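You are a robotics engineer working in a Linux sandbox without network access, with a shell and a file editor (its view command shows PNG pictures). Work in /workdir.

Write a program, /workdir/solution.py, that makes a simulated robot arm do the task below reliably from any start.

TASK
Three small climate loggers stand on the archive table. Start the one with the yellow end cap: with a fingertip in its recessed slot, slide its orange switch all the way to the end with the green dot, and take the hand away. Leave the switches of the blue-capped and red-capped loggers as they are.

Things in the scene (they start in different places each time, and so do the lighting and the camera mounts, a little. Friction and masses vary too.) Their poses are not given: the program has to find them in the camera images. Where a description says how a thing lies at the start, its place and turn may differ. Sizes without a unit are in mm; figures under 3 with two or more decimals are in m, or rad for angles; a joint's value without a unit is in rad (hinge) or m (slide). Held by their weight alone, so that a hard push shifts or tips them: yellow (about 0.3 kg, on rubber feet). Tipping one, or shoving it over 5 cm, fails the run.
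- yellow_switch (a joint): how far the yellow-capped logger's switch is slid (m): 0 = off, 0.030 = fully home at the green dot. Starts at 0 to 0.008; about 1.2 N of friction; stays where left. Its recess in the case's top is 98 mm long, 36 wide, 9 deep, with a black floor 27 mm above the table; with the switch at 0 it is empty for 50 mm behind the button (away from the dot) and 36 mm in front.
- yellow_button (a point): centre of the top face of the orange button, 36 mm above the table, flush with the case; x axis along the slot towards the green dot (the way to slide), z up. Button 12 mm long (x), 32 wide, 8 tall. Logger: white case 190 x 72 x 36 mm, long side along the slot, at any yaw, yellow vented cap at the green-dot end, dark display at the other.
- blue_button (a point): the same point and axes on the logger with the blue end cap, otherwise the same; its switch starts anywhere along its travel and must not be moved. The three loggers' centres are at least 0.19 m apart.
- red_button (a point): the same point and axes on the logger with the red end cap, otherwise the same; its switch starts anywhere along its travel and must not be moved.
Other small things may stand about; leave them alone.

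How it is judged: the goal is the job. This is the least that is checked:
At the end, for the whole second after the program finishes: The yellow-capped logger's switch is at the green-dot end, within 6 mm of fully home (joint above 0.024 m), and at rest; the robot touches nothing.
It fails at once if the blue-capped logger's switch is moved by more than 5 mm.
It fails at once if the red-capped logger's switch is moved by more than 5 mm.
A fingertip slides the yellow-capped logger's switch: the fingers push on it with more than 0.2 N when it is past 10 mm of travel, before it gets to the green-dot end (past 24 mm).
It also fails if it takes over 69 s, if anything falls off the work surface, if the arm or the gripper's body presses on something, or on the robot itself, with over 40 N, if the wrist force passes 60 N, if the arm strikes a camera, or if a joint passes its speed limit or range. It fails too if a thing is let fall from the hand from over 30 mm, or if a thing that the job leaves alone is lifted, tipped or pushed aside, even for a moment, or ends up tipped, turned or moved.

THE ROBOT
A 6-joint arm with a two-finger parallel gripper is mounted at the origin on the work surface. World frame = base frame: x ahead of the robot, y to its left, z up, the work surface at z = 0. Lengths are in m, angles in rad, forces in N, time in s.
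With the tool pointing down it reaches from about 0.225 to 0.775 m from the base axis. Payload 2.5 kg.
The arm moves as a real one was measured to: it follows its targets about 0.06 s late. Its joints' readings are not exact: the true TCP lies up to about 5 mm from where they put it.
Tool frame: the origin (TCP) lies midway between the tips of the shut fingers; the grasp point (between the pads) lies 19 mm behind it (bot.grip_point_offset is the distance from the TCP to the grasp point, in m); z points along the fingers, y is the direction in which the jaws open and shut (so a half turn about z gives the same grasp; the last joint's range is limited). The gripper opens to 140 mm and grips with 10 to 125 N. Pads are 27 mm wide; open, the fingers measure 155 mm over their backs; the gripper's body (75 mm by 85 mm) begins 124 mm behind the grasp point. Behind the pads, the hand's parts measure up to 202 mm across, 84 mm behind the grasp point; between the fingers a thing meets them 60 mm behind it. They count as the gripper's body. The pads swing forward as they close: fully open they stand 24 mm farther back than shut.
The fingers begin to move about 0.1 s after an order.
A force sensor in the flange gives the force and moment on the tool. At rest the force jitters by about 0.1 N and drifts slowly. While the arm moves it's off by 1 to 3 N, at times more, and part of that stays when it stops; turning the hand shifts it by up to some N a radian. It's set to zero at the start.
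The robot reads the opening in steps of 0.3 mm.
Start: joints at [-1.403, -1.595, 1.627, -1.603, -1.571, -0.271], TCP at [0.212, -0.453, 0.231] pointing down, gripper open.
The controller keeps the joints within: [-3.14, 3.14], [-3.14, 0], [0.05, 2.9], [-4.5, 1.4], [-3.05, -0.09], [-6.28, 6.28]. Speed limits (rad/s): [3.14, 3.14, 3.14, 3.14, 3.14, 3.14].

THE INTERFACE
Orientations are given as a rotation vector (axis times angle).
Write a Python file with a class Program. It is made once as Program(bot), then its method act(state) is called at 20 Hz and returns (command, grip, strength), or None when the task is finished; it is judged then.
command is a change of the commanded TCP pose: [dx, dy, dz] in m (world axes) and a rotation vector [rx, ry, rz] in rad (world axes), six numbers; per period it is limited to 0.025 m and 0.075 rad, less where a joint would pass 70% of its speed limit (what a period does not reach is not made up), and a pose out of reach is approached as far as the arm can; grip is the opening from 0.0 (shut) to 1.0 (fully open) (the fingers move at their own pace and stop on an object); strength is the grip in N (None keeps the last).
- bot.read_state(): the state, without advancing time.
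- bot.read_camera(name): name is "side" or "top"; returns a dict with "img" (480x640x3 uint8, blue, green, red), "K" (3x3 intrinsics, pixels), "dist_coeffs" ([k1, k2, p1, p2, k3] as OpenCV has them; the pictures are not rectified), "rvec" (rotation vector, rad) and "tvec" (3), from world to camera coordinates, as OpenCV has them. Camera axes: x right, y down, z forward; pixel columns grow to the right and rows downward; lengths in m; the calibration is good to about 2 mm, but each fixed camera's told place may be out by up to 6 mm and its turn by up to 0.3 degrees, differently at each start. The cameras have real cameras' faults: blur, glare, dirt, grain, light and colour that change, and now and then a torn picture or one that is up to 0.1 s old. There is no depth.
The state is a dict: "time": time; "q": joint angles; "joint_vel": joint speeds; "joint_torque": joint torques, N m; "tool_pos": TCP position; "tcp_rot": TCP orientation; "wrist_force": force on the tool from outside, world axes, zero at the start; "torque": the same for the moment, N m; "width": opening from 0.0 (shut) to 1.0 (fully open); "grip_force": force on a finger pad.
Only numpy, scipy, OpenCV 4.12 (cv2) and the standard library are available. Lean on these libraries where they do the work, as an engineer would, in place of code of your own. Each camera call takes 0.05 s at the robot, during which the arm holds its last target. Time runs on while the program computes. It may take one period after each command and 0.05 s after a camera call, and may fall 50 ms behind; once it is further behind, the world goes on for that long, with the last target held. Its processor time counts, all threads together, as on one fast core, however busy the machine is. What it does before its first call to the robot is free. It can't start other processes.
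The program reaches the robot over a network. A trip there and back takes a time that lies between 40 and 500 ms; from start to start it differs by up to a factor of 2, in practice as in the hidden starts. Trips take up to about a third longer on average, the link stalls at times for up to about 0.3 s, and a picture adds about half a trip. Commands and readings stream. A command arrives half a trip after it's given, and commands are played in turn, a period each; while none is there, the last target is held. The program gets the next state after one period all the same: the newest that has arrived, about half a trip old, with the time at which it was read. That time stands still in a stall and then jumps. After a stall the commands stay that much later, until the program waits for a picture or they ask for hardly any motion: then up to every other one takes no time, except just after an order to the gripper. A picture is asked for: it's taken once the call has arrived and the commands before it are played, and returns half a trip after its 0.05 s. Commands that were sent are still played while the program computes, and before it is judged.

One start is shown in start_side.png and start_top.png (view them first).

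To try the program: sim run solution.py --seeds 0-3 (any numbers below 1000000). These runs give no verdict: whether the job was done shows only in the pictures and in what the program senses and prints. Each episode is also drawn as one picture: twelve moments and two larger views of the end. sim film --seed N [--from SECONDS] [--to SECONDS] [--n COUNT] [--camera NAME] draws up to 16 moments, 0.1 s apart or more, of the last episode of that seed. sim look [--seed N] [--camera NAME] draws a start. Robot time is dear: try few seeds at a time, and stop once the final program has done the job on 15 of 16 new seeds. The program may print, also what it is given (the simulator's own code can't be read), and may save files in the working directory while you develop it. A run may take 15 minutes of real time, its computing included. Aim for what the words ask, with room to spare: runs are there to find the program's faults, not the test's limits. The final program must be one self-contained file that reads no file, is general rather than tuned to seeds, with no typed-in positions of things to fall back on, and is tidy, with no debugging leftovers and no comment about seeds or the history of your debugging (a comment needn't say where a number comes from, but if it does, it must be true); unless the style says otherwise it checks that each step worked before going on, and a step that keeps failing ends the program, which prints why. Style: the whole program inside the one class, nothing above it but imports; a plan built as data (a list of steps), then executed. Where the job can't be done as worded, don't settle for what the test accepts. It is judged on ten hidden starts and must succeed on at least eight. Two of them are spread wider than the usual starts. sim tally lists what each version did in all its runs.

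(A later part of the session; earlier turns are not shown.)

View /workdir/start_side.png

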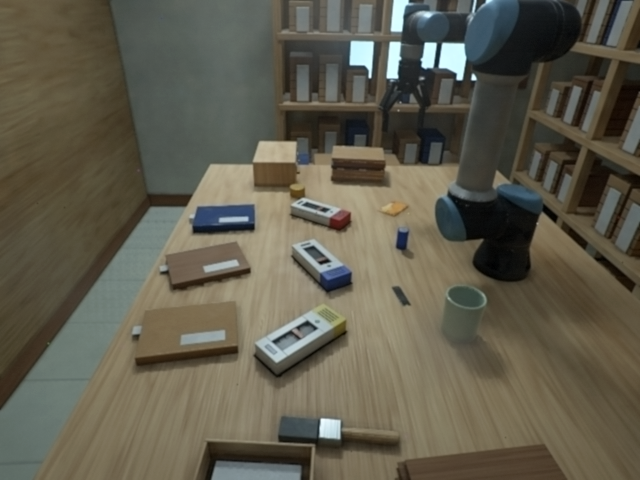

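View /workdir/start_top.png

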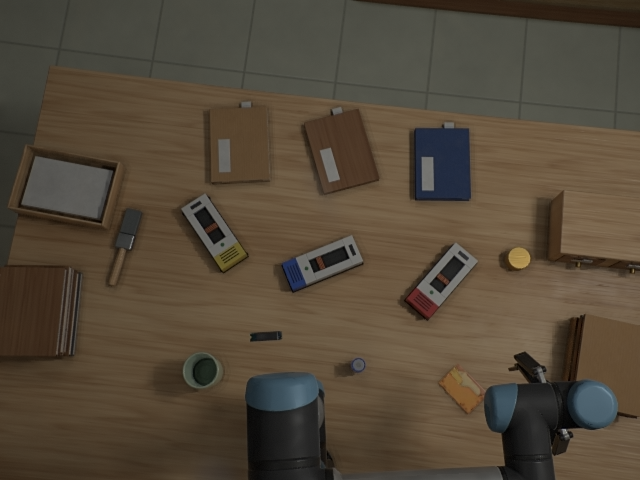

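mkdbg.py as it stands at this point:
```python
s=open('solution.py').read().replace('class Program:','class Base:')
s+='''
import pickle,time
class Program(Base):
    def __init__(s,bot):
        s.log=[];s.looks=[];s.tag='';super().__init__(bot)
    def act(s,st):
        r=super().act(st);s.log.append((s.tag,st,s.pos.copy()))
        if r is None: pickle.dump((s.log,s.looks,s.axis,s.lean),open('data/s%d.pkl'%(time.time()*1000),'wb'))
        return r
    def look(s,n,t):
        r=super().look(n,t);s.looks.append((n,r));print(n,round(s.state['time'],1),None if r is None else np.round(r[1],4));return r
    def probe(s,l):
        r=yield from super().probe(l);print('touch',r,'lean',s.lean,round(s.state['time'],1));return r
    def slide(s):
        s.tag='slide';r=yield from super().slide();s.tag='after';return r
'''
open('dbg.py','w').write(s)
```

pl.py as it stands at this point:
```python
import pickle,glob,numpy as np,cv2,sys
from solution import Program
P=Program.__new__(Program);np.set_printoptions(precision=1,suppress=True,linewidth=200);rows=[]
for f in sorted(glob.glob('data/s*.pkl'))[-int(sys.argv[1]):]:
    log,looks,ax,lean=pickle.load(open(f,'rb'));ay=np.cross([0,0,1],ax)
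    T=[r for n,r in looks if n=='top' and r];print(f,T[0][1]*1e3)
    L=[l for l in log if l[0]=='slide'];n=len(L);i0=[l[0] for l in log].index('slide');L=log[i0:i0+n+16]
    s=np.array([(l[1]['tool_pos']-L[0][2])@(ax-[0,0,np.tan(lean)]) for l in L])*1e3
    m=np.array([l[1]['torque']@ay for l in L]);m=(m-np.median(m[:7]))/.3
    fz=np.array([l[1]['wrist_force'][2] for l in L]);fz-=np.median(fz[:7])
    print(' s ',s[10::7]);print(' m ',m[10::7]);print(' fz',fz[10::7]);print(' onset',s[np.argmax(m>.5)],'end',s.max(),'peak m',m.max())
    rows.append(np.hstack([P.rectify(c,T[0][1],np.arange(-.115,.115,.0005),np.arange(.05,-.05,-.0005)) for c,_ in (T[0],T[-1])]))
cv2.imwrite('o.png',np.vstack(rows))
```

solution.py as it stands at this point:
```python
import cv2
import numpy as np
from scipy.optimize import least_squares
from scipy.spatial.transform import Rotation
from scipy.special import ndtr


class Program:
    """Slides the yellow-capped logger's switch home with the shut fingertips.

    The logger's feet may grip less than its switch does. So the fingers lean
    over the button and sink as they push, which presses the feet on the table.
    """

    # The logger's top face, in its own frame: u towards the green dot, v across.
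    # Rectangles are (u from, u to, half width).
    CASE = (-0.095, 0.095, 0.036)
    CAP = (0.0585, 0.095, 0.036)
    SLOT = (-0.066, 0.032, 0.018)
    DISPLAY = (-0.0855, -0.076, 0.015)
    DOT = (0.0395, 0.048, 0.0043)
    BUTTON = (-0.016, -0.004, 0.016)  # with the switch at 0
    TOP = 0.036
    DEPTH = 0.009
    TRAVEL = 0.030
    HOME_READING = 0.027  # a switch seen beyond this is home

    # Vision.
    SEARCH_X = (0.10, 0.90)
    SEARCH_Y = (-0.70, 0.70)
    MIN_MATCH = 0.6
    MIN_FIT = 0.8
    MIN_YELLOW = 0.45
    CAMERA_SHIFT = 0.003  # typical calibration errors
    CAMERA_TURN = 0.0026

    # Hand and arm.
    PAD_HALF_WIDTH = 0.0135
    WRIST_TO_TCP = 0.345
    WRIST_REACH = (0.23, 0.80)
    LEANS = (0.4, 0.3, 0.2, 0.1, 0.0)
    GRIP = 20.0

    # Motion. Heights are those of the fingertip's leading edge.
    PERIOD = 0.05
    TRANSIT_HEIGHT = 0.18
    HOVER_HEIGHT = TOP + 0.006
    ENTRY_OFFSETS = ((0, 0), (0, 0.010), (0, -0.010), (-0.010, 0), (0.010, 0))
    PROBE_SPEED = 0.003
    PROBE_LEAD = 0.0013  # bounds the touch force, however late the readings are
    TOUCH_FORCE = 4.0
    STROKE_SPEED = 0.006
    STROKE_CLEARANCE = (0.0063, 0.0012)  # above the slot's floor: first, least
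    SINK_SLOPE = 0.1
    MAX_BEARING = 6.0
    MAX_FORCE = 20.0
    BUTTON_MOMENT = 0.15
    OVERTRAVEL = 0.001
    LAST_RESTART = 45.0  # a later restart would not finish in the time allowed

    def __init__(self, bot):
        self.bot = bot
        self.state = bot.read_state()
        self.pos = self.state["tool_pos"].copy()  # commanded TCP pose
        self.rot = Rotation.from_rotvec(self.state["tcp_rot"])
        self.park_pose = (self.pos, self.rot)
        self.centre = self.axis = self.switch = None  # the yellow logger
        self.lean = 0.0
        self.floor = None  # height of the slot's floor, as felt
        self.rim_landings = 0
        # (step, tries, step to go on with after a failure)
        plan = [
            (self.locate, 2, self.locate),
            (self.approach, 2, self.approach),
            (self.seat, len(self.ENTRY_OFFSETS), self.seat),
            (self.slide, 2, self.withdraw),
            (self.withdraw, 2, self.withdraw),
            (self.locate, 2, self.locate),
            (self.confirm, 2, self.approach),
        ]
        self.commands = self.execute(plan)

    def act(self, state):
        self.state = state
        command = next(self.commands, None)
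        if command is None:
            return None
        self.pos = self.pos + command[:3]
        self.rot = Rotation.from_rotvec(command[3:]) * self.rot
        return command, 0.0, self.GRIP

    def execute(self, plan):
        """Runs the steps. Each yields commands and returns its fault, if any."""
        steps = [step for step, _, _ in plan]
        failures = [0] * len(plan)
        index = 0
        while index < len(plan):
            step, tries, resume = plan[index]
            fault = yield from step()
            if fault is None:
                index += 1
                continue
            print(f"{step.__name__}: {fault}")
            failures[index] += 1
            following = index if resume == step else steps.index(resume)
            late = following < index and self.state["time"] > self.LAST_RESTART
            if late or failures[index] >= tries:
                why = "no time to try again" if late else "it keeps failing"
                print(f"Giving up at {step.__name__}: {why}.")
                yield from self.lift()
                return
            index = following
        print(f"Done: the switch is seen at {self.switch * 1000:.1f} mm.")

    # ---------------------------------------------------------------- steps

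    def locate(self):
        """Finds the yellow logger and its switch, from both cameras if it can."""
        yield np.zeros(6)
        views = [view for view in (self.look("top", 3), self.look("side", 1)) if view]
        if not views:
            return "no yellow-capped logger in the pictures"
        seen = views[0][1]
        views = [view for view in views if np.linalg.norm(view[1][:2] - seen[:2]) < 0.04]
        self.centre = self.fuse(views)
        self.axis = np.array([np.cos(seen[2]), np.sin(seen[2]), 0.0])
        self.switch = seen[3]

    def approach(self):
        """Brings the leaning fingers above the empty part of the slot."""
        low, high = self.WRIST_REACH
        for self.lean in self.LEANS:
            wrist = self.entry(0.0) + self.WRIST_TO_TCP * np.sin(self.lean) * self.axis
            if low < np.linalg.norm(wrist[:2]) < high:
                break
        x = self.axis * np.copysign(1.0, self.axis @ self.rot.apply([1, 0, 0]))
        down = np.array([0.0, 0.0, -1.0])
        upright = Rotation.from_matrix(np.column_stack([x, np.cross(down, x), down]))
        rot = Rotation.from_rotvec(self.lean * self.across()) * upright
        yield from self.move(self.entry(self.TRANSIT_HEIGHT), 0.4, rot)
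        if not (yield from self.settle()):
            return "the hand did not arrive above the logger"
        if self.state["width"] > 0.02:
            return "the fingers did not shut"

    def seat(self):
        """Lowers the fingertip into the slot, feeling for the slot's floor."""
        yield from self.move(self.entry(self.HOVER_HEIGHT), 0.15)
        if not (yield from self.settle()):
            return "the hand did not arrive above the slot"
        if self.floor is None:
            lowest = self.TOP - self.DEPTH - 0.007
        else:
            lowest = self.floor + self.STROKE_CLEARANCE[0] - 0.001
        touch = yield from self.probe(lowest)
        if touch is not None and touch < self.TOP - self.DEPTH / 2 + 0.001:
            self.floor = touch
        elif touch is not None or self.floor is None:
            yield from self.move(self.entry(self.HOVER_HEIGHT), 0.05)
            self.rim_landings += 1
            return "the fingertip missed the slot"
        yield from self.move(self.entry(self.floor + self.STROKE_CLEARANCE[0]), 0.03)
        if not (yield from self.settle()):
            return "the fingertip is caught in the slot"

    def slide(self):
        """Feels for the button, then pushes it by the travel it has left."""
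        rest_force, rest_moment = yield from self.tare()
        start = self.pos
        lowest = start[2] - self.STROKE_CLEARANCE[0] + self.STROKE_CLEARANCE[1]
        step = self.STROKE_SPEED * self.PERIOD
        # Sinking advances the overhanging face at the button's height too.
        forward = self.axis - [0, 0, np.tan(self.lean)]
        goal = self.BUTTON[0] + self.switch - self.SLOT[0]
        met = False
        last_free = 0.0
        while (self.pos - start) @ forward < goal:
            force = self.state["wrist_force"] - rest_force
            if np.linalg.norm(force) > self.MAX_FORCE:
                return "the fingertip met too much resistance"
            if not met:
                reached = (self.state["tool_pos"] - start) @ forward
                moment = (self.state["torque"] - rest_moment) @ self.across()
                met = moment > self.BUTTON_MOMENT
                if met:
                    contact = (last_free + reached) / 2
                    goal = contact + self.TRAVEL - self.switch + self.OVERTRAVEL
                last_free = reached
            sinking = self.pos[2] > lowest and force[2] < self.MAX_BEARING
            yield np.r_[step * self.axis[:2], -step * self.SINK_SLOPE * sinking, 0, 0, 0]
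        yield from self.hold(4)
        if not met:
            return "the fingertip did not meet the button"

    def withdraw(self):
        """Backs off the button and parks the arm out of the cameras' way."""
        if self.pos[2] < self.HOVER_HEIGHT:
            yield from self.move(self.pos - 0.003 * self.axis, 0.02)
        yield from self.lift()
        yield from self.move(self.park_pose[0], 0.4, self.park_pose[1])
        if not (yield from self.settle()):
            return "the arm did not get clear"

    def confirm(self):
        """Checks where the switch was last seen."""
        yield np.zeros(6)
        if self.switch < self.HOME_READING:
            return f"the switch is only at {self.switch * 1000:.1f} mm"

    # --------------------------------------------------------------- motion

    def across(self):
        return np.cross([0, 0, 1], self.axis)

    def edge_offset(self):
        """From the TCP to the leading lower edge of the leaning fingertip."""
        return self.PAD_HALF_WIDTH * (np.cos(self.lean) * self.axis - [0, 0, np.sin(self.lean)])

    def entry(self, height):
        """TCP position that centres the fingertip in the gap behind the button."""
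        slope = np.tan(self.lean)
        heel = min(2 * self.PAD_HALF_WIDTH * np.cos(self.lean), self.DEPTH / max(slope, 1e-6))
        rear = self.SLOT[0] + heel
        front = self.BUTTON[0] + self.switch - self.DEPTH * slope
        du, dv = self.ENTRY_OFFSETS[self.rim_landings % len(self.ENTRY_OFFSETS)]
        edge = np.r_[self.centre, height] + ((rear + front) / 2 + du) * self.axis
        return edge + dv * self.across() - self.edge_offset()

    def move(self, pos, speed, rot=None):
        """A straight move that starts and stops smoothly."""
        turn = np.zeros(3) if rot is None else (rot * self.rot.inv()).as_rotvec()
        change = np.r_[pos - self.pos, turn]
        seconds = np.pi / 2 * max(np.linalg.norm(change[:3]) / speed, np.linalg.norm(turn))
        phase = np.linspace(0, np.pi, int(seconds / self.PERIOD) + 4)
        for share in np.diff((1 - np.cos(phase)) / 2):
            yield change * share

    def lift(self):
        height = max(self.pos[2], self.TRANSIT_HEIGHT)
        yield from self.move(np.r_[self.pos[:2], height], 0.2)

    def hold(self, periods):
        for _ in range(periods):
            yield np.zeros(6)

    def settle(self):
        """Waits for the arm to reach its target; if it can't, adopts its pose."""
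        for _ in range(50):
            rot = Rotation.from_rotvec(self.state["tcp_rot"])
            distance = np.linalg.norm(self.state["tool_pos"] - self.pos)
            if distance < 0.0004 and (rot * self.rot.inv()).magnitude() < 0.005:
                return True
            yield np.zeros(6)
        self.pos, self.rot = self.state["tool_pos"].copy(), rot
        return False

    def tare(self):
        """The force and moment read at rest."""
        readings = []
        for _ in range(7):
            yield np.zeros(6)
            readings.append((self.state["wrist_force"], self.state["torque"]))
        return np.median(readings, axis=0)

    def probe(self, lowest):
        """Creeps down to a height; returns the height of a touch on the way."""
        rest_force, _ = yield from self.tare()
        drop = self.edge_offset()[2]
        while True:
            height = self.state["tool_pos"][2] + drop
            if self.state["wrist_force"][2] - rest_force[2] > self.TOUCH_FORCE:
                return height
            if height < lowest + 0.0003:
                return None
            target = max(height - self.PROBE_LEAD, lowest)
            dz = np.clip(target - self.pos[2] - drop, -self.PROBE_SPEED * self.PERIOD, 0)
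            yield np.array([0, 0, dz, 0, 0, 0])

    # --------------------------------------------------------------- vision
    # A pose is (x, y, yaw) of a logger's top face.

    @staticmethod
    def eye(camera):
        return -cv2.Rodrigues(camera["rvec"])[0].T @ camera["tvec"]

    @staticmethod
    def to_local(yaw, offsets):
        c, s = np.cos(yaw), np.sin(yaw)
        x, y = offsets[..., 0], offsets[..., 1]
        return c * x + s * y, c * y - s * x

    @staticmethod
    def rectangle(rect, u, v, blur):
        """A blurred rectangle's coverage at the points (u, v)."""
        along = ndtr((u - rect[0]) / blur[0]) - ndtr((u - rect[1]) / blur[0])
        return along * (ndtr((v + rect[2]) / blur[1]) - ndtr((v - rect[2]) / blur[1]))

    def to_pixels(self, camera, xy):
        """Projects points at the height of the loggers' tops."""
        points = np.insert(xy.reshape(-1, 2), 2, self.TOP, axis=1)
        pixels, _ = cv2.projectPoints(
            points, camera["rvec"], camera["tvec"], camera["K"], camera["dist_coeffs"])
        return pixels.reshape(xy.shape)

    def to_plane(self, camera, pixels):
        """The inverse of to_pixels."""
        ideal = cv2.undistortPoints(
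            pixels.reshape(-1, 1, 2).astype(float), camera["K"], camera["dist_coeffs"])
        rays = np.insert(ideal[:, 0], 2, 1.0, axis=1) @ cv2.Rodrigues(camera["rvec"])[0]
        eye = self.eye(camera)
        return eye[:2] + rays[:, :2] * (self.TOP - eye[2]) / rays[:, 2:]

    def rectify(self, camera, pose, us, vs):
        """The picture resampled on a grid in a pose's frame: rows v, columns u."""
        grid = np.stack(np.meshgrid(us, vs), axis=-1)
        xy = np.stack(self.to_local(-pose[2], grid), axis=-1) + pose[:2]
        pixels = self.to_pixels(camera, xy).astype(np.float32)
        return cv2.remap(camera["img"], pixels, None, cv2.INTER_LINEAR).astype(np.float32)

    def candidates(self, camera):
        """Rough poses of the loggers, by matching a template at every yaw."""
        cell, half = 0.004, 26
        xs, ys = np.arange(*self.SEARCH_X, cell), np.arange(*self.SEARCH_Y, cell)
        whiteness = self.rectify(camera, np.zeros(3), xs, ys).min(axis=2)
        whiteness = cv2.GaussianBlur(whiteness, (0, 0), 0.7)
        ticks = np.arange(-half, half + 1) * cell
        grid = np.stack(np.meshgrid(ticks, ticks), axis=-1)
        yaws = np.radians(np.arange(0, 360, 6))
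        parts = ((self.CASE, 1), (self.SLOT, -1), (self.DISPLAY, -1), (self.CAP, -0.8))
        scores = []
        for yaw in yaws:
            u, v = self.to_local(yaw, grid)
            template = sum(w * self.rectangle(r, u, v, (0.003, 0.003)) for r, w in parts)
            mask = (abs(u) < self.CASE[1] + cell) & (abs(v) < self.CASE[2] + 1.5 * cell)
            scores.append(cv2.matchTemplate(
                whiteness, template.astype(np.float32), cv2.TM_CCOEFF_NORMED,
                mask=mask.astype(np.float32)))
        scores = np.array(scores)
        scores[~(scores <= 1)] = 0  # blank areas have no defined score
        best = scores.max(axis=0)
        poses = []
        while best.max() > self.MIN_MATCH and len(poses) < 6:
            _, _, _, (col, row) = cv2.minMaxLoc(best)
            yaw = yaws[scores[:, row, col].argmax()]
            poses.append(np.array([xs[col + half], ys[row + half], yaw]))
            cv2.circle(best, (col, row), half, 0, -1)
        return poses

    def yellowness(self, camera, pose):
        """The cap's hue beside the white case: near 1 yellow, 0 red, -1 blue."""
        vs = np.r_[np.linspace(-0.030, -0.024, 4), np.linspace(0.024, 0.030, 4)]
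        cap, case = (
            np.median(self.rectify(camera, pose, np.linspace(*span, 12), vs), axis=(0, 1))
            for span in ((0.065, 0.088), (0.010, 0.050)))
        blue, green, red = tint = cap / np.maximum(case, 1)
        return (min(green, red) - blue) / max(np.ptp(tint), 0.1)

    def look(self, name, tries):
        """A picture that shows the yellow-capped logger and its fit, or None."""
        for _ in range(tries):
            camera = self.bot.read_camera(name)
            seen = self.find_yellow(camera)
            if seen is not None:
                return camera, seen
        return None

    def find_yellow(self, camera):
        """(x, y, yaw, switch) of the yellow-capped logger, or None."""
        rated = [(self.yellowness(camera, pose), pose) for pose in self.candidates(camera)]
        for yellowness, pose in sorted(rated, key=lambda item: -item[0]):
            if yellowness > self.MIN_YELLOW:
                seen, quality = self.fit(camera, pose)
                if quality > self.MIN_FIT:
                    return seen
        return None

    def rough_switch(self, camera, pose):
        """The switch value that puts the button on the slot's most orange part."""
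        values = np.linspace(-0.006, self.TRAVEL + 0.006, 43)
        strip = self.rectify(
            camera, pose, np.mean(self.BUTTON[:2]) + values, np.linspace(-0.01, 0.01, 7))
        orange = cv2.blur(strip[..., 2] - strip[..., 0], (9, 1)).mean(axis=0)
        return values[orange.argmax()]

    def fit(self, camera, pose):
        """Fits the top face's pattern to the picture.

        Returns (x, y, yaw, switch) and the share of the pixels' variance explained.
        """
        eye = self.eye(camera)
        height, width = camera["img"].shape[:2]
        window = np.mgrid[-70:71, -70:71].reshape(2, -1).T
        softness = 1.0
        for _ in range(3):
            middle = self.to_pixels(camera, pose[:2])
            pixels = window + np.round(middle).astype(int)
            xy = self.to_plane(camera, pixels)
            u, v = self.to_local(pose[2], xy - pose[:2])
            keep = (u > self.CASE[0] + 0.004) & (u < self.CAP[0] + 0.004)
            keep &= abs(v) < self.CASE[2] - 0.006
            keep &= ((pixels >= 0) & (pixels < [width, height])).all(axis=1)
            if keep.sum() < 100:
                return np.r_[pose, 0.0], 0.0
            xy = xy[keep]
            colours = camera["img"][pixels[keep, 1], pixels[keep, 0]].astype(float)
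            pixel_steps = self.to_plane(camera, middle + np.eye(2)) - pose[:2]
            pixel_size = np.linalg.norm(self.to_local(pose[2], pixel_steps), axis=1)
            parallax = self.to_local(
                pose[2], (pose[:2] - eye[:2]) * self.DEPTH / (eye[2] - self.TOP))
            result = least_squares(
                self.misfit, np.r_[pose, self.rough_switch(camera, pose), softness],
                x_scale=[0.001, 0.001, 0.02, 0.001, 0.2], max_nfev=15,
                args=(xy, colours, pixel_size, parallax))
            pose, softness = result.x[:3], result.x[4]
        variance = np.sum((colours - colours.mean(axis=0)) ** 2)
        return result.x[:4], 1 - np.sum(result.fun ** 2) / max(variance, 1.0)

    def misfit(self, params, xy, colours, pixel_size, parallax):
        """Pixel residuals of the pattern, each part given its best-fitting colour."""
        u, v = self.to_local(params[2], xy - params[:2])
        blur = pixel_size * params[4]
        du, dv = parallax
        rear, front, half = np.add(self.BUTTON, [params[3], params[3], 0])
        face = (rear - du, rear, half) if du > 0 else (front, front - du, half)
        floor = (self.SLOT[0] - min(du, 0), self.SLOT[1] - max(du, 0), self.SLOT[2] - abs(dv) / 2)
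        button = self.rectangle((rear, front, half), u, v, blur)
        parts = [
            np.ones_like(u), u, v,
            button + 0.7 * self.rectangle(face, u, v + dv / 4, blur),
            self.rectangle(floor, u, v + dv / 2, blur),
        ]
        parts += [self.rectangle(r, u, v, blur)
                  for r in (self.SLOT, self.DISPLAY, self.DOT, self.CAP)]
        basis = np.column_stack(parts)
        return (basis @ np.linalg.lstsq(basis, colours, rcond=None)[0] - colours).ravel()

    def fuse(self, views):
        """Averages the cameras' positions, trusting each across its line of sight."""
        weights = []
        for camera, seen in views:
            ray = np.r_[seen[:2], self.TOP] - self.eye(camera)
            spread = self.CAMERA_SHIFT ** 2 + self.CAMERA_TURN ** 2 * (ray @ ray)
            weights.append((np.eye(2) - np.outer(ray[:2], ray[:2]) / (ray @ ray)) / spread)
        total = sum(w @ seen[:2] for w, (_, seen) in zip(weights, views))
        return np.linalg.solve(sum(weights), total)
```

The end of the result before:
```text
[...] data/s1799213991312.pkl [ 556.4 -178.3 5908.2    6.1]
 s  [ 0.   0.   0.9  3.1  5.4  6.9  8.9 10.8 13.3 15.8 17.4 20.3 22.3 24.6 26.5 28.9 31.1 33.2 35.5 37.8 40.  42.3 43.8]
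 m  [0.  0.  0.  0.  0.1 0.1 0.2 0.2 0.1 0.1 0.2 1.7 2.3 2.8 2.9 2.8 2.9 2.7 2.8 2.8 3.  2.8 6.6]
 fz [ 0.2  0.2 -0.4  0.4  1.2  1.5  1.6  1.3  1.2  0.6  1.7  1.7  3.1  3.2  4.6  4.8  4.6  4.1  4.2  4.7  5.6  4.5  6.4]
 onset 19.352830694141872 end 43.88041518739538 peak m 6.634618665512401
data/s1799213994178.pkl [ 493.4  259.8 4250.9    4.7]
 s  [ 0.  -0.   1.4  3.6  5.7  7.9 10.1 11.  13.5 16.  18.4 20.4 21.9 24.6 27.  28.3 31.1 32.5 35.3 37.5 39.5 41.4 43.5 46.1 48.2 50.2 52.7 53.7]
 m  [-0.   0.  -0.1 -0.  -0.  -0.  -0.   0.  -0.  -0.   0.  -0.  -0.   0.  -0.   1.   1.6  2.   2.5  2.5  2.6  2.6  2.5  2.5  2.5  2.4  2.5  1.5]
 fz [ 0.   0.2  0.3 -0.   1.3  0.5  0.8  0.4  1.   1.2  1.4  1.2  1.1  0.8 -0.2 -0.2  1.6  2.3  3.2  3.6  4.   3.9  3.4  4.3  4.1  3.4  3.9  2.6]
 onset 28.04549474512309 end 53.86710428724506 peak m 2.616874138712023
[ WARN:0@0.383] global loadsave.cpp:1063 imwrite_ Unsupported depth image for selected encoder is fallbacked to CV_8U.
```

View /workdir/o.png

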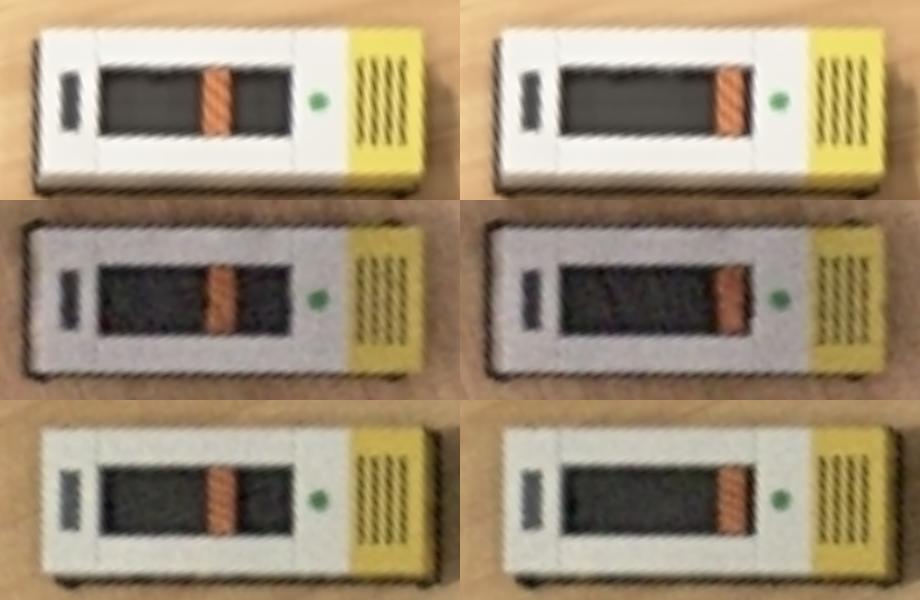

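```bash
cd /workdir; sed -i 's/OVERTRAVEL = 0.001/OVERTRAVEL = 0.002/; s/LAST_RESTART = 45.0/LAST_RESTART = 41.0/' solution.py; python mkdbg.py
cp dbg.py f1.py; cat >> f1.py <<'E'
    def fuse(s,v):
        a=v[0][1][2];return super().fuse(v)+.015*np.array([-np.sin(a),np.cos(a)])
E
cp dbg.py f2.py; cat >> f2.py <<'E'
    def fuse(s,v):
        a=v[0][1][2];return super().fuse(v)-.018*np.array([np.cos(a),np.sin(a)])
E
cp dbg.py f3.py; cat >> f3.py <<'E'
    OVERTRAVEL=-.012
    def withdraw(s):
        s.OVERTRAVEL=.002;return (yield from super().withdraw())
E
sim run f1.py --seeds 8; sim run f2.py --seeds 6; sim run f3.py --seeds 9; python pl.py 3 2>/dev/null | cut -c1-220
```

```text
seed 8: ran (40.25 s, 2.83 s of it while the program computed)
  peaks (forces smoothed over 0.04 s; joint_speed as a share of its limit): {'wrist_N': 13.66, 'joint_speed': 0.44}
  printed:
    top 0.0 [5.0580e-01 3.4360e-01 2.5631e+00 1.3000e-03]
    side 0.0 [5.0140e-01 3.3780e-01 2.5653e+00 5.0000e-04]
    touch 0.038279891720471575 lean 0.4 10.7
    seat: the fingertip missed the slot
    touch 0.03827116320785729 lean 0.4 14.4
    seat: the fingertip missed the slot
    touch 0.029424659110612116 lean 0.4 21.5
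    top 35.7 [0.5049 0.3443 2.5607 0.0296]
    side 35.7 [0.5004 0.3385 2.5653 0.0288]
    Done: the switch is seen at 29.6 mm.
seed 8 drawn, picture: /workdir/pics/film_12_8.png
1 run
seed 6: ran (36.73 s, 2.67 s of it while the program computed)
  peaks (forces smoothed over 0.04 s; joint_speed as a share of its limit): {'wrist_N': 12.26, 'joint_speed': 0.27}
  printed:
    top 0.0 [ 0.5564 -0.1783  5.9082  0.0061]
    side 0.0 [ 0.5546 -0.1764  5.8851  0.0078]
    touch 0.029379931696202392 lean 0.4 15.6
    top 31.7 [ 0.5581 -0.1789  5.9093  0.0299]
    side 31.7 [ 0.5565 -0.1775  5.88    0.0345]
    Done: the switch is seen at 29.9 mm.
seed 6 drawn, picture: /workdir/pics/film_13_6.png
1 run
seed 9: ran (59.52 s, 4.18 s of it while the program computed)
  peaks (forces smoothed over 0.04 s; joint_speed as a share of its limit): {'wrist_N': 15.89, 'joint_speed': 0.37}
  printed:
    top 0.0 [ 0.3848 -0.3573  2.2379  0.0081]
    side 0.0 [ 0.3841 -0.3357  2.2737  0.0046]
    touch 0.03620969130022381 lean 0.4 11.3
    seat: the fingertip missed the slot
    touch 0.02812369805855032 lean 0.4 21.6
    top 30.7 [ 0.3844 -0.3569  2.2374  0.0162]
    side 30.7 [ 0.3838 -0.3353  2.272   0.0163]
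    confirm: the switch is only at 16.2 mm
    touch None lean 0.4 43.7
    top 54.3 [ 0.3838 -0.3561  2.2371  0.0298]
    side 54.3 [ 0.3831 -0.3344  2.2732  0.0288]
    Done: the switch is seen at 29.8 mm.
seed 9 drawn, picture: /workdir/pics/film_14_9.png
1 run
data/s1799214041807.pkl [ 505.8  343.6 2563.1    1.3]
 s  [ 0.   0.3  2.2  4.3  6.7  8.8 11.1 12.7 14.9 16.7 19.  21.2 22.9 25.  27.6 29.5 32.2 34.3 36.4 38.5 40.8 42.4 44. ]
 m  [-0.  -0.  -0.  -0.1 -0.  -0.1 -0.  -0.   1.3  1.6  2.   2.3  2.4  2.5  2.3  2.5  2.4  2.5  2.5  2.3  2.4  2.5  3.6]
 fz [ 0.2 -0.5 -0.4  0.6  0.1  0.6  0.4  0.7  0.   2.1  3.1  2.8  3.4  3.4  4.2  4.1  3.9  3.7  3.6  3.3  3.6  4.3  3.5]
 onset 14.173630321325543 end 43.976198901802036 peak m 3.691703072528263
data/s1799214069102.pkl [ 556.4 -178.3 5908.2    6.1]
 s  [ 0.   0.   1.6  3.4  4.6  7.3  9.3 11.6 13.8 16.  17.1 19.9 22.1 24.5 26.9 28.8 31.1 33.4 35.6 37.5 39.6 41.6 44.2 46.2 48.7 50.5 53.  55.1 56.7 59.3 61.2 63.1]
 m  [-0.   0.   0.   0.2  0.2  0.1  0.1  0.1  0.2  0.1  0.2  0.1  0.1  0.2  0.2  0.1  0.1  0.1  0.1  0.2  1.9  2.4  2.8  2.9  2.8  2.7  2.8  2.7  2.8  2.8  3.   5.4]
 fz [ 0.2 -0.2 -0.3  0.5  0.7  0.4  0.5  0.7  1.   0.5  1.   0.3  0.6  1.2  0.3  0.2 -0.   0.4  0.6  0.6  1.7  2.8  4.2  4.7  3.5  3.4  3.5  3.7  3.7  4.1  3.7  4.6]
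 onset 37.70583563985202 end 63.166095571028706 peak m 5.572163018925496
data/s1799214107377.pkl [ 384.8 -357.3 2237.9    8.1]
 s  [  0.    0.    0.8   3.3   5.1   7.7   9.2  11.5  13.5  16.1  18.   20.1  22.1  24.1  25.5  23.5  12.8  -7.8 -31.9 -36.  -25.2 -14.2 -13.1 -13.1 -15.1 -36.2 -53.7 -57.  -57.  -56.7 -48.1 -24.3  -9.9]
 m  [-0.1  0.1  0.   0.   0.  -0.1  0.  -0.1  0.1 -0.   1.3  1.7  2.   2.4  2.4  0.  -0.1 -0.   0.1 -0.1  1.2  2.6  2.5  2.5  2.4  1.7  0.1  0.   0.   0.1  0.  -0.   0. ]
 fz [-0.1  0.3 -0.4 -0.6 -0.3 -0.1 -0.  -0.3 -0.8 -0.  -0.3  1.2  2.4  2.8  2.7  0.2 -1.5  0.5 -1.   0.2 -1.3 -0.3 -0.8 -0.9 -0.8  1.  -0.5 -0.1 -0.4  0.3  0.3  1.4 -1.2]
 onset 16.35472182169854 end 25.582092976002333 peak m 2.6379488440685517
```

```bash
cd /workdir; sim run solution.py --seeds 100-103; sim run solution.py --seeds 104-107
```

```text
seed 100: ran (35.53 s, 2.76 s of it while the program computed)
  peaks (forces smoothed over 0.04 s; joint_speed as a share of its limit): {'wrist_N': 16.73, 'joint_speed': 0.22}
  printed:
    Done: the switch is seen at 29.5 mm.
seed 101: ran (33.93 s, 2.74 s of it while the program computed)
  peaks (forces smoothed over 0.04 s; joint_speed as a share of its limit): {'wrist_N': 13.21, 'joint_speed': 0.5}
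  printed:
    Done: the switch is seen at 29.3 mm.
seed 102: ran (33.58 s, 2.83 s of it while the program computed)
  peaks (forces smoothed over 0.04 s; joint_speed as a share of its limit): {'wrist_N': 17.47, 'joint_speed': 0.25}
  printed:
    Done: the switch is seen at 30.0 mm.
seed 103: ran (32.66 s, 2.83 s of it while the program computed)
  peaks (forces smoothed over 0.04 s; joint_speed as a share of its limit): {'wrist_N': 11.7, 'joint_speed': 0.26}
  printed:
    seat: the fingertip missed the slot
    Done: the switch is seen at 29.2 mm.
seed 100 drawn, picture: /workdir/pics/film_18_100.png
seed 101 drawn, picture: /workdir/pics/film_18_101.png
seed 102 drawn, picture: /workdir/pics/film_18_102.png
seed 103 drawn, picture: /workdir/pics/film_18_103.png
4 run
seed 104: ran (37.99 s, 3.07 s of it while the program computed)
  peaks (forces smoothed over 0.04 s; joint_speed as a share of its limit): {'wrist_N': 13.19, 'joint_speed': 0.41}
  printed:
    Done: the switch is seen at 29.0 mm.
seed 105: ran (35.87 s, 2.75 s of it while the program computed)
  peaks (forces smoothed over 0.04 s; joint_speed as a share of its limit): {'wrist_N': 13.22, 'joint_speed': 0.29}
  printed:
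    Done: the switch is seen at 29.9 mm.
seed 106: ran (33.82 s, 2.8 s of it while the program computed)
  peaks (forces smoothed over 0.04 s; joint_speed as a share of its limit): {'wrist_N': 14.16, 'joint_speed': 0.45}
  printed:
    Done: the switch is seen at 29.0 mm.
seed 107: ran (35.31 s, 2.7 s of it while the program computed)
  peaks (forces smoothed over 0.04 s; joint_speed as a share of its limit): {'wrist_N': 12.29, 'joint_speed': 0.36}
  printed:
    Done: the switch is seen at 29.3 mm.
seed 104 drawn, picture: /workdir/pics/film_22_104.png
seed 105 drawn, picture: /workdir/pics/film_22_105.png
seed 106 drawn, picture: /workdir/pics/film_22_106.png
seed 107 drawn, picture: /workdir/pics/film_22_107.png
4 run
```

View /workdir/pics/film_18_103.png

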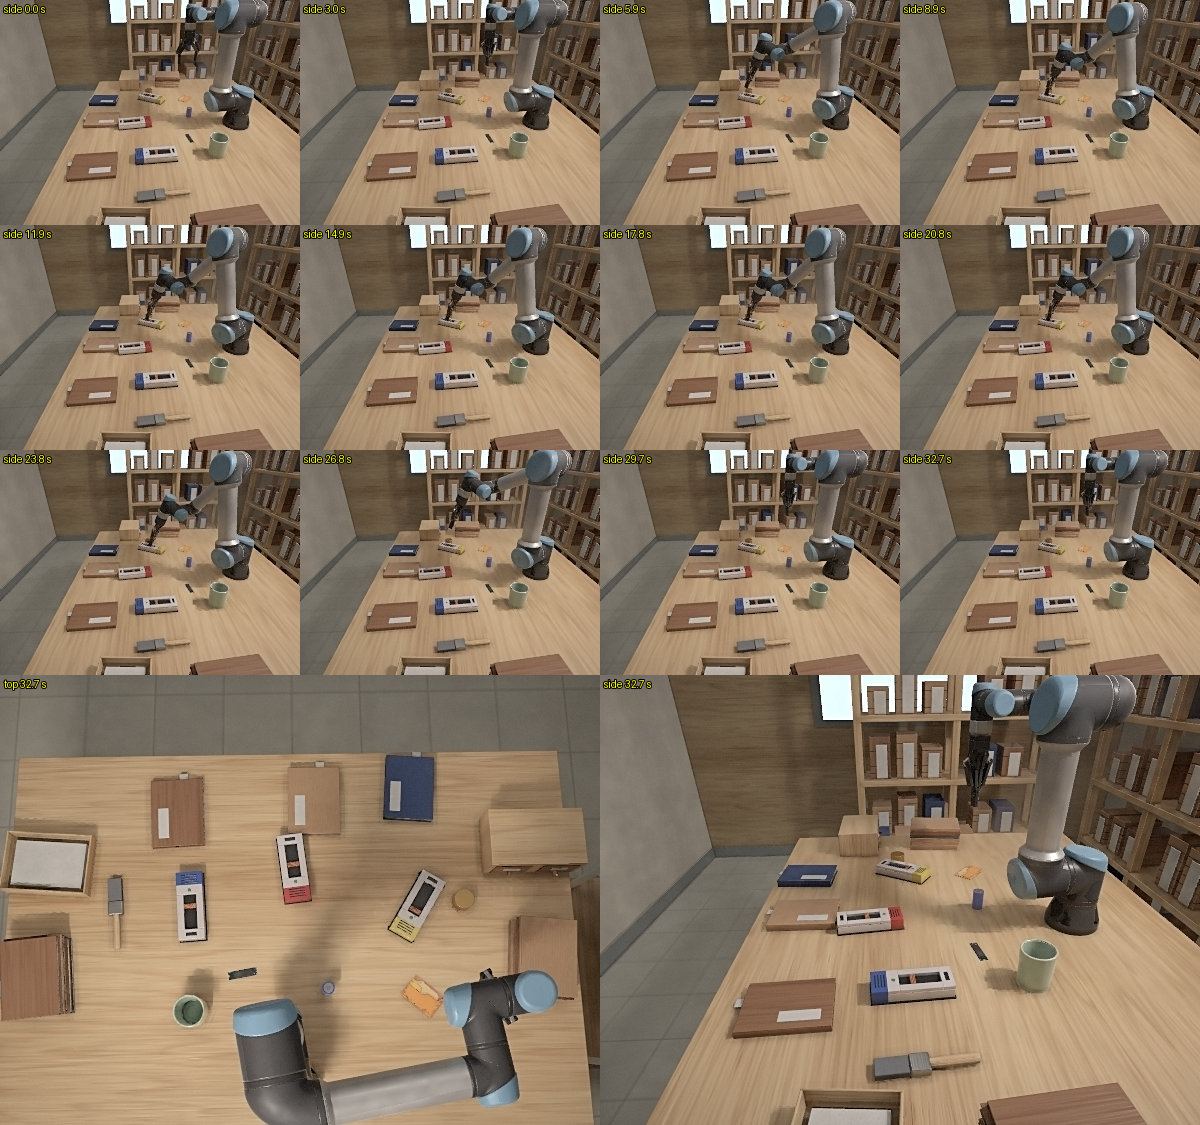

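```bash
cd /workdir; sim run solution.py --seeds 108-111 | grep -v drawn; sim run solution.py --seeds 112-115 | grep -v drawn; sim tally
python - <<'E'
import cv2,glob,numpy as np
T=[cv2.imread(glob.glob(f'pics/film_*_{s}.png')[-1])[780:1000,100:520] for s in range(100,116)]
cv2.imwrite('o.png',cv2.resize(np.vstack([np.hstack(T[i:i+3]+[T[0]*0]*(3-len(T[i:i+3]))) for i in range(0,16,3)]),None,fx=1.5,fy=1.5,interpolation=cv2.INTER_CUBIC))
E
```

View /workdir/o.png

```text
seed 108: ran (33.32 s, 2.67 s of it while the program computed)
  peaks (forces smoothed over 0.04 s; joint_speed as a share of its limit): {'wrist_N': 14.39, 'joint_speed': 0.22}
  printed:
    Done: the switch is seen at 29.9 mm.
seed 109: ran (33.9 s, 2.73 s of it while the program computed)
  peaks (forces smoothed over 0.04 s; joint_speed as a share of its limit): {'wrist_N': 12.3, 'joint_speed': 0.33}
  printed:
    Done: the switch is seen at 29.5 mm.
seed 110: ran (31.1 s, 2.85 s of it while the program computed)
  peaks (forces smoothed over 0.04 s; joint_speed as a share of its limit): {'wrist_N': 15.35, 'joint_speed': 0.17}
  printed:
    Done: the switch is seen at 29.9 mm.
seed 111: ran (32.04 s, 2.79 s of it while the program computed)
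  peaks (forces smoothed over 0.04 s; joint_speed as a share of its limit): {'wrist_N': 14.56, 'joint_speed': 0.47}
  printed:
    Done: the switch is seen at 29.1 mm.
4 run
seed 112: ran (35.62 s, 2.87 s of it while the program computed)
  peaks (forces smoothed over 0.04 s; joint_speed as a share of its limit): {'wrist_N': 12.88, 'joint_speed': 0.48}
  printed:
    Done: the switch is seen at 28.9 mm.
seed 113: ran (36.77 s, 2.79 s of it while the program computed)
  peaks (forces smoothed over 0.04 s; joint_speed as a share of its limit): {'wrist_N': 11.39, 'joint_speed': 0.49}
  printed:
    Done: the switch is seen at 29.7 mm.
seed 114: ran (37.03 s, 2.77 s of it while the program computed)
  peaks (forces smoothed over 0.04 s; joint_speed as a share of its limit): {'wrist_N': 12.22, 'joint_speed': 0.44}
  printed:
    Done: the switch is seen at 30.0 mm.
seed 115: ran (36.64 s, 2.84 s of it while the program computed)
  peaks (forces smoothed over 0.04 s; joint_speed as a share of its limit): {'wrist_N': 19.79, 'joint_speed': 0.38}
  printed:
    Done: the switch is seen at 29.4 mm.
4 run
version 1, cap.py: 4 runs, on seeds 0-3; peak wrist force 0 N, highest fall 0 mm, largest shift of a thing to be left alone 0 mm
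version 2, exp.py: 2 runs, on seeds 2-3; peak wrist force 38 N, highest fall 0 mm, largest shift of a thing to be left alone 0 mm
version 3, exp.py: 2 runs, on seeds 2,5; peak wrist force 24 N, highest fall 0 mm, largest shift of a thing to be left alone 0 mm
version 4, dbg.py: 3 runs, on seeds 2,6-7; peak wrist force 15 N, highest fall 0 mm, largest shift of a thing to be left alone 0 mm
version 5, f1.py: 1 runs, on seeds 8; peak wrist force 14 N, highest fall 0 mm, largest shift of a thing to be left alone 0 mm
version 6, f2.py: 1 runs, on seeds 6; peak wrist force 12 N, highest fall 0 mm, largest shift of a thing to be left alone 0 mm
version 7, f3.py: 1 runs, on seeds 9; peak wrist force 16 N, highest fall 0 mm, largest shift of a thing to be left alone 0 mm
version 8, solution.py as it stands: 16 runs, on seeds 100-115; peak wrist force 20 N, highest fall 0 mm, largest shift of a thing to be left alone 0 mm
```

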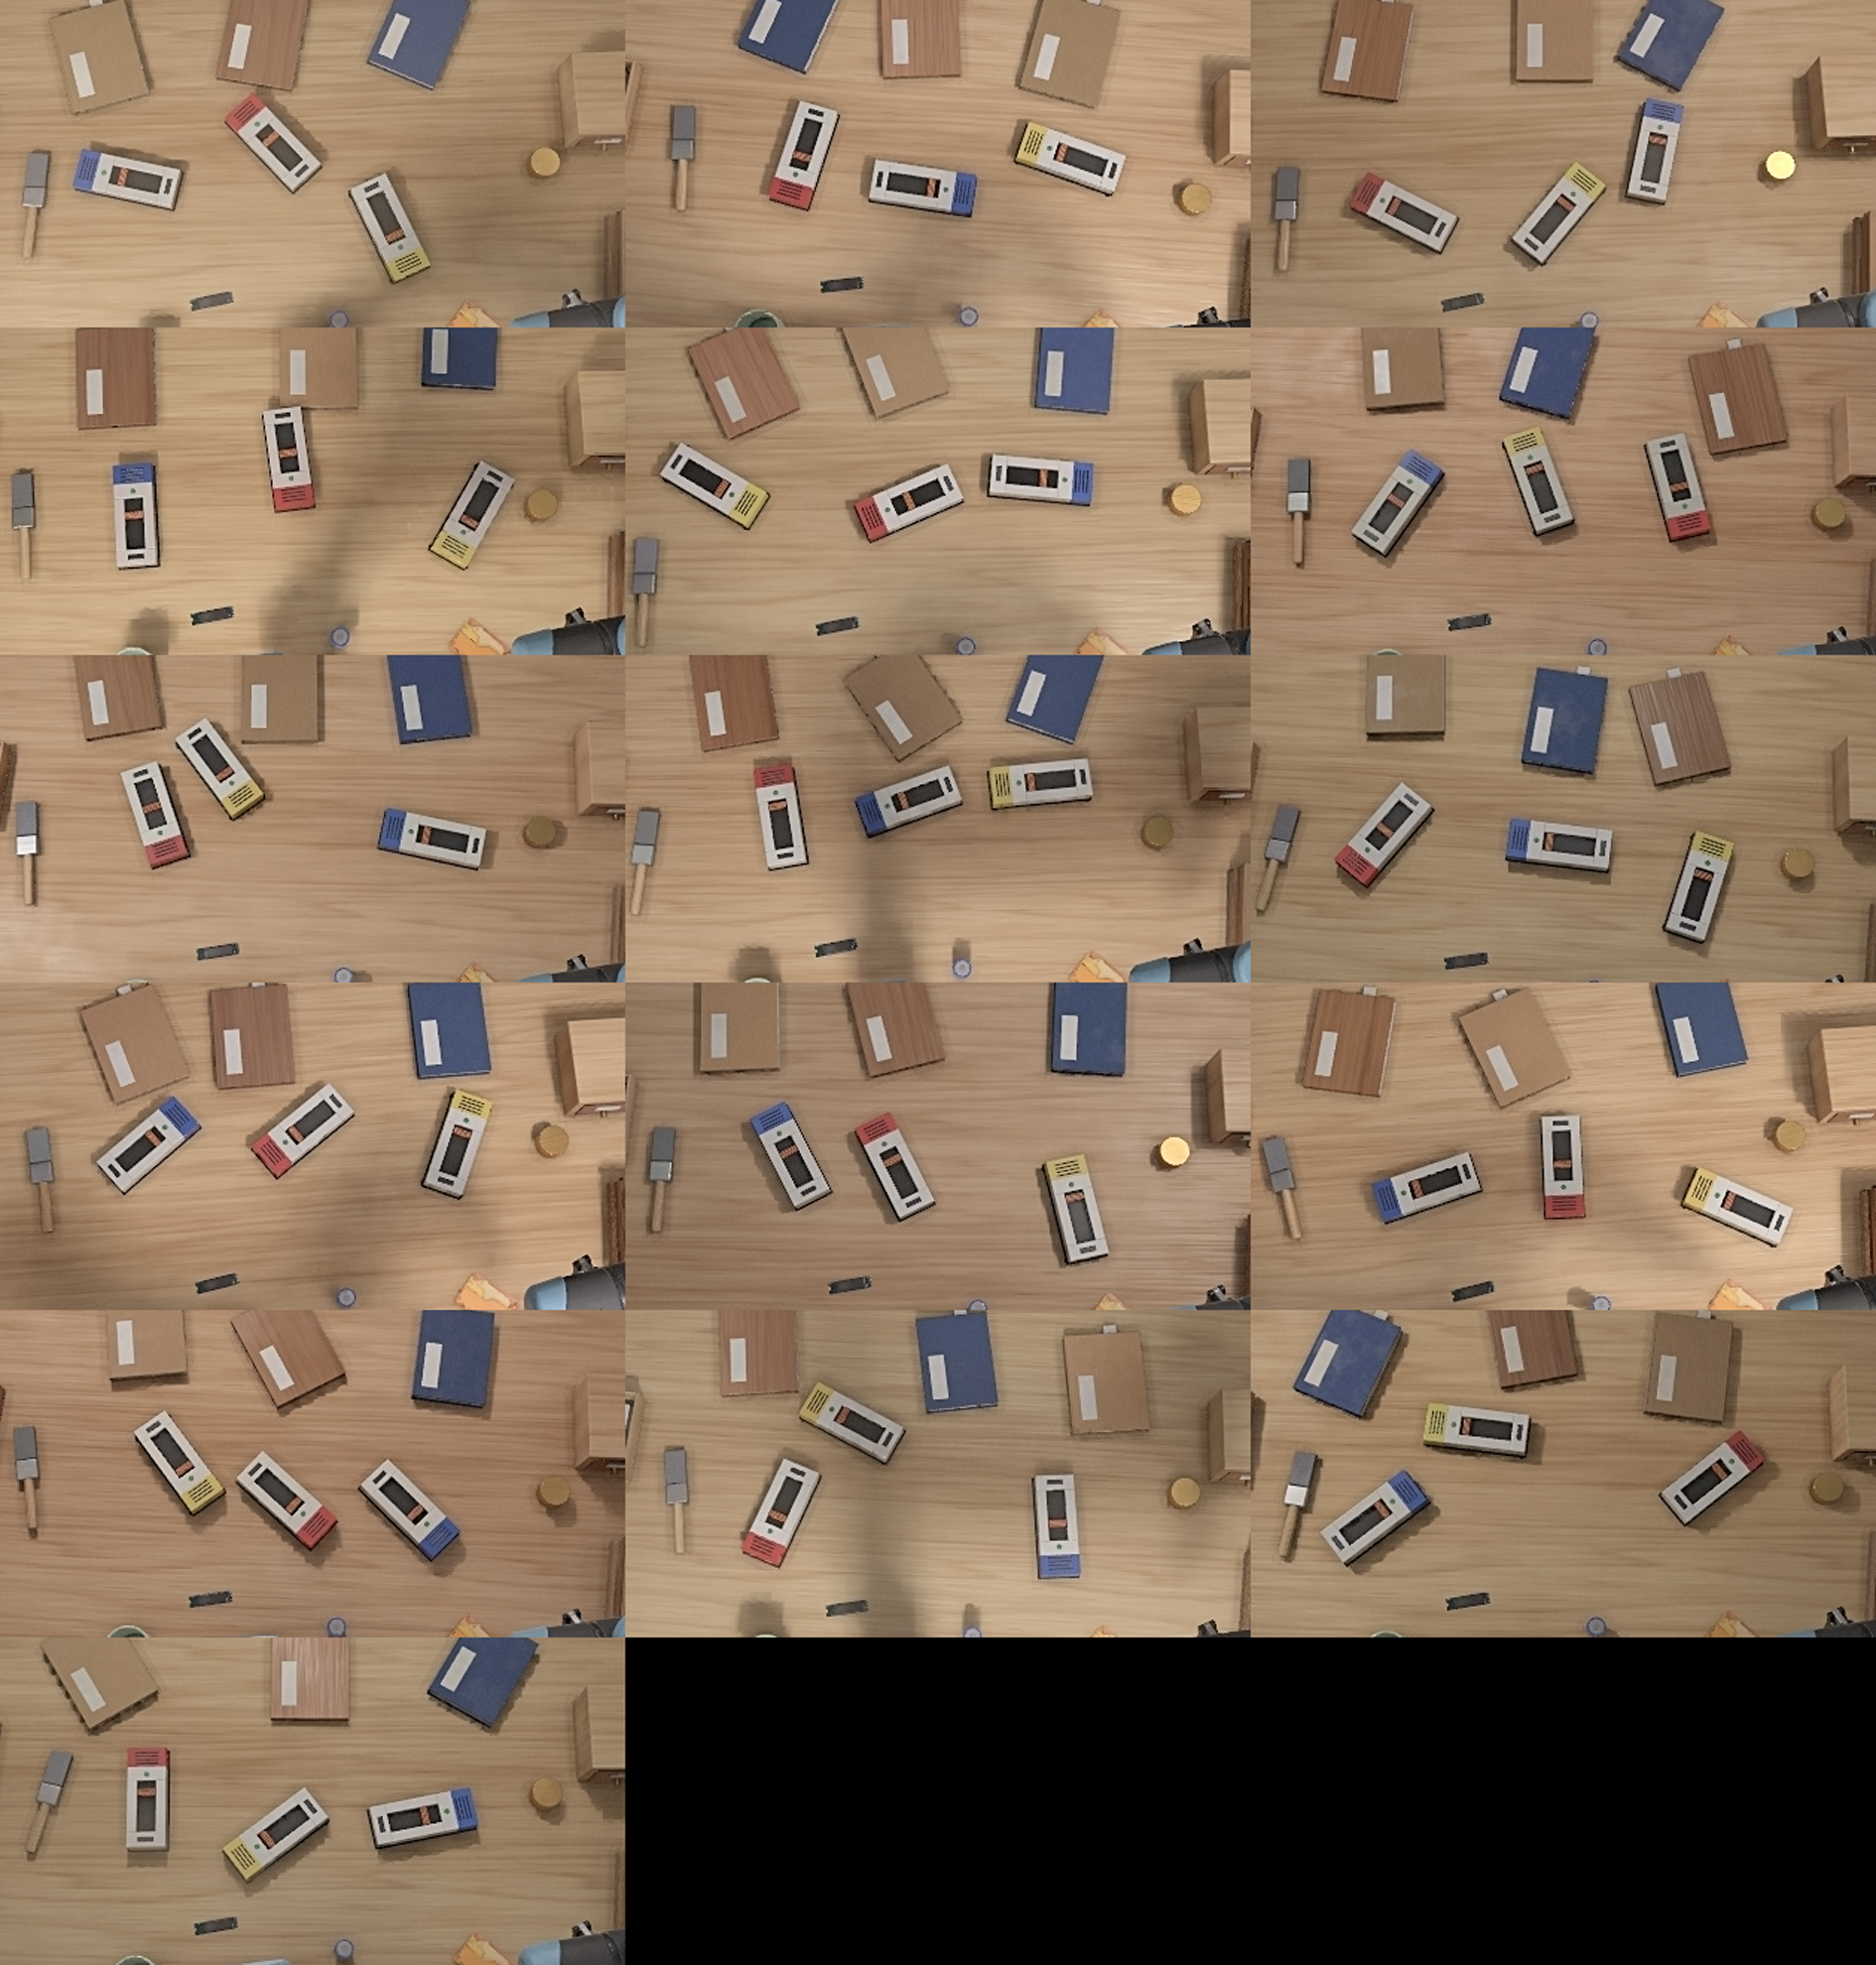

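```bash
cd /workdir; rm -rf cap.py v.py vis.py exp.py pl.py ba.py chk.py tv.py mkdbg.py dbg.py f1.py f2.py f3.py o.png data __pycache__; ls; sim tally | tail -1
```

```text
pics
solution.py
start_side.png
start_top.png
version 8, solution.py as it stands: 16 runs, on seeds 100-115; peak wrist force 20 N, highest fall 0 mm, largest shift of a thing to be left alone 0 mm
```

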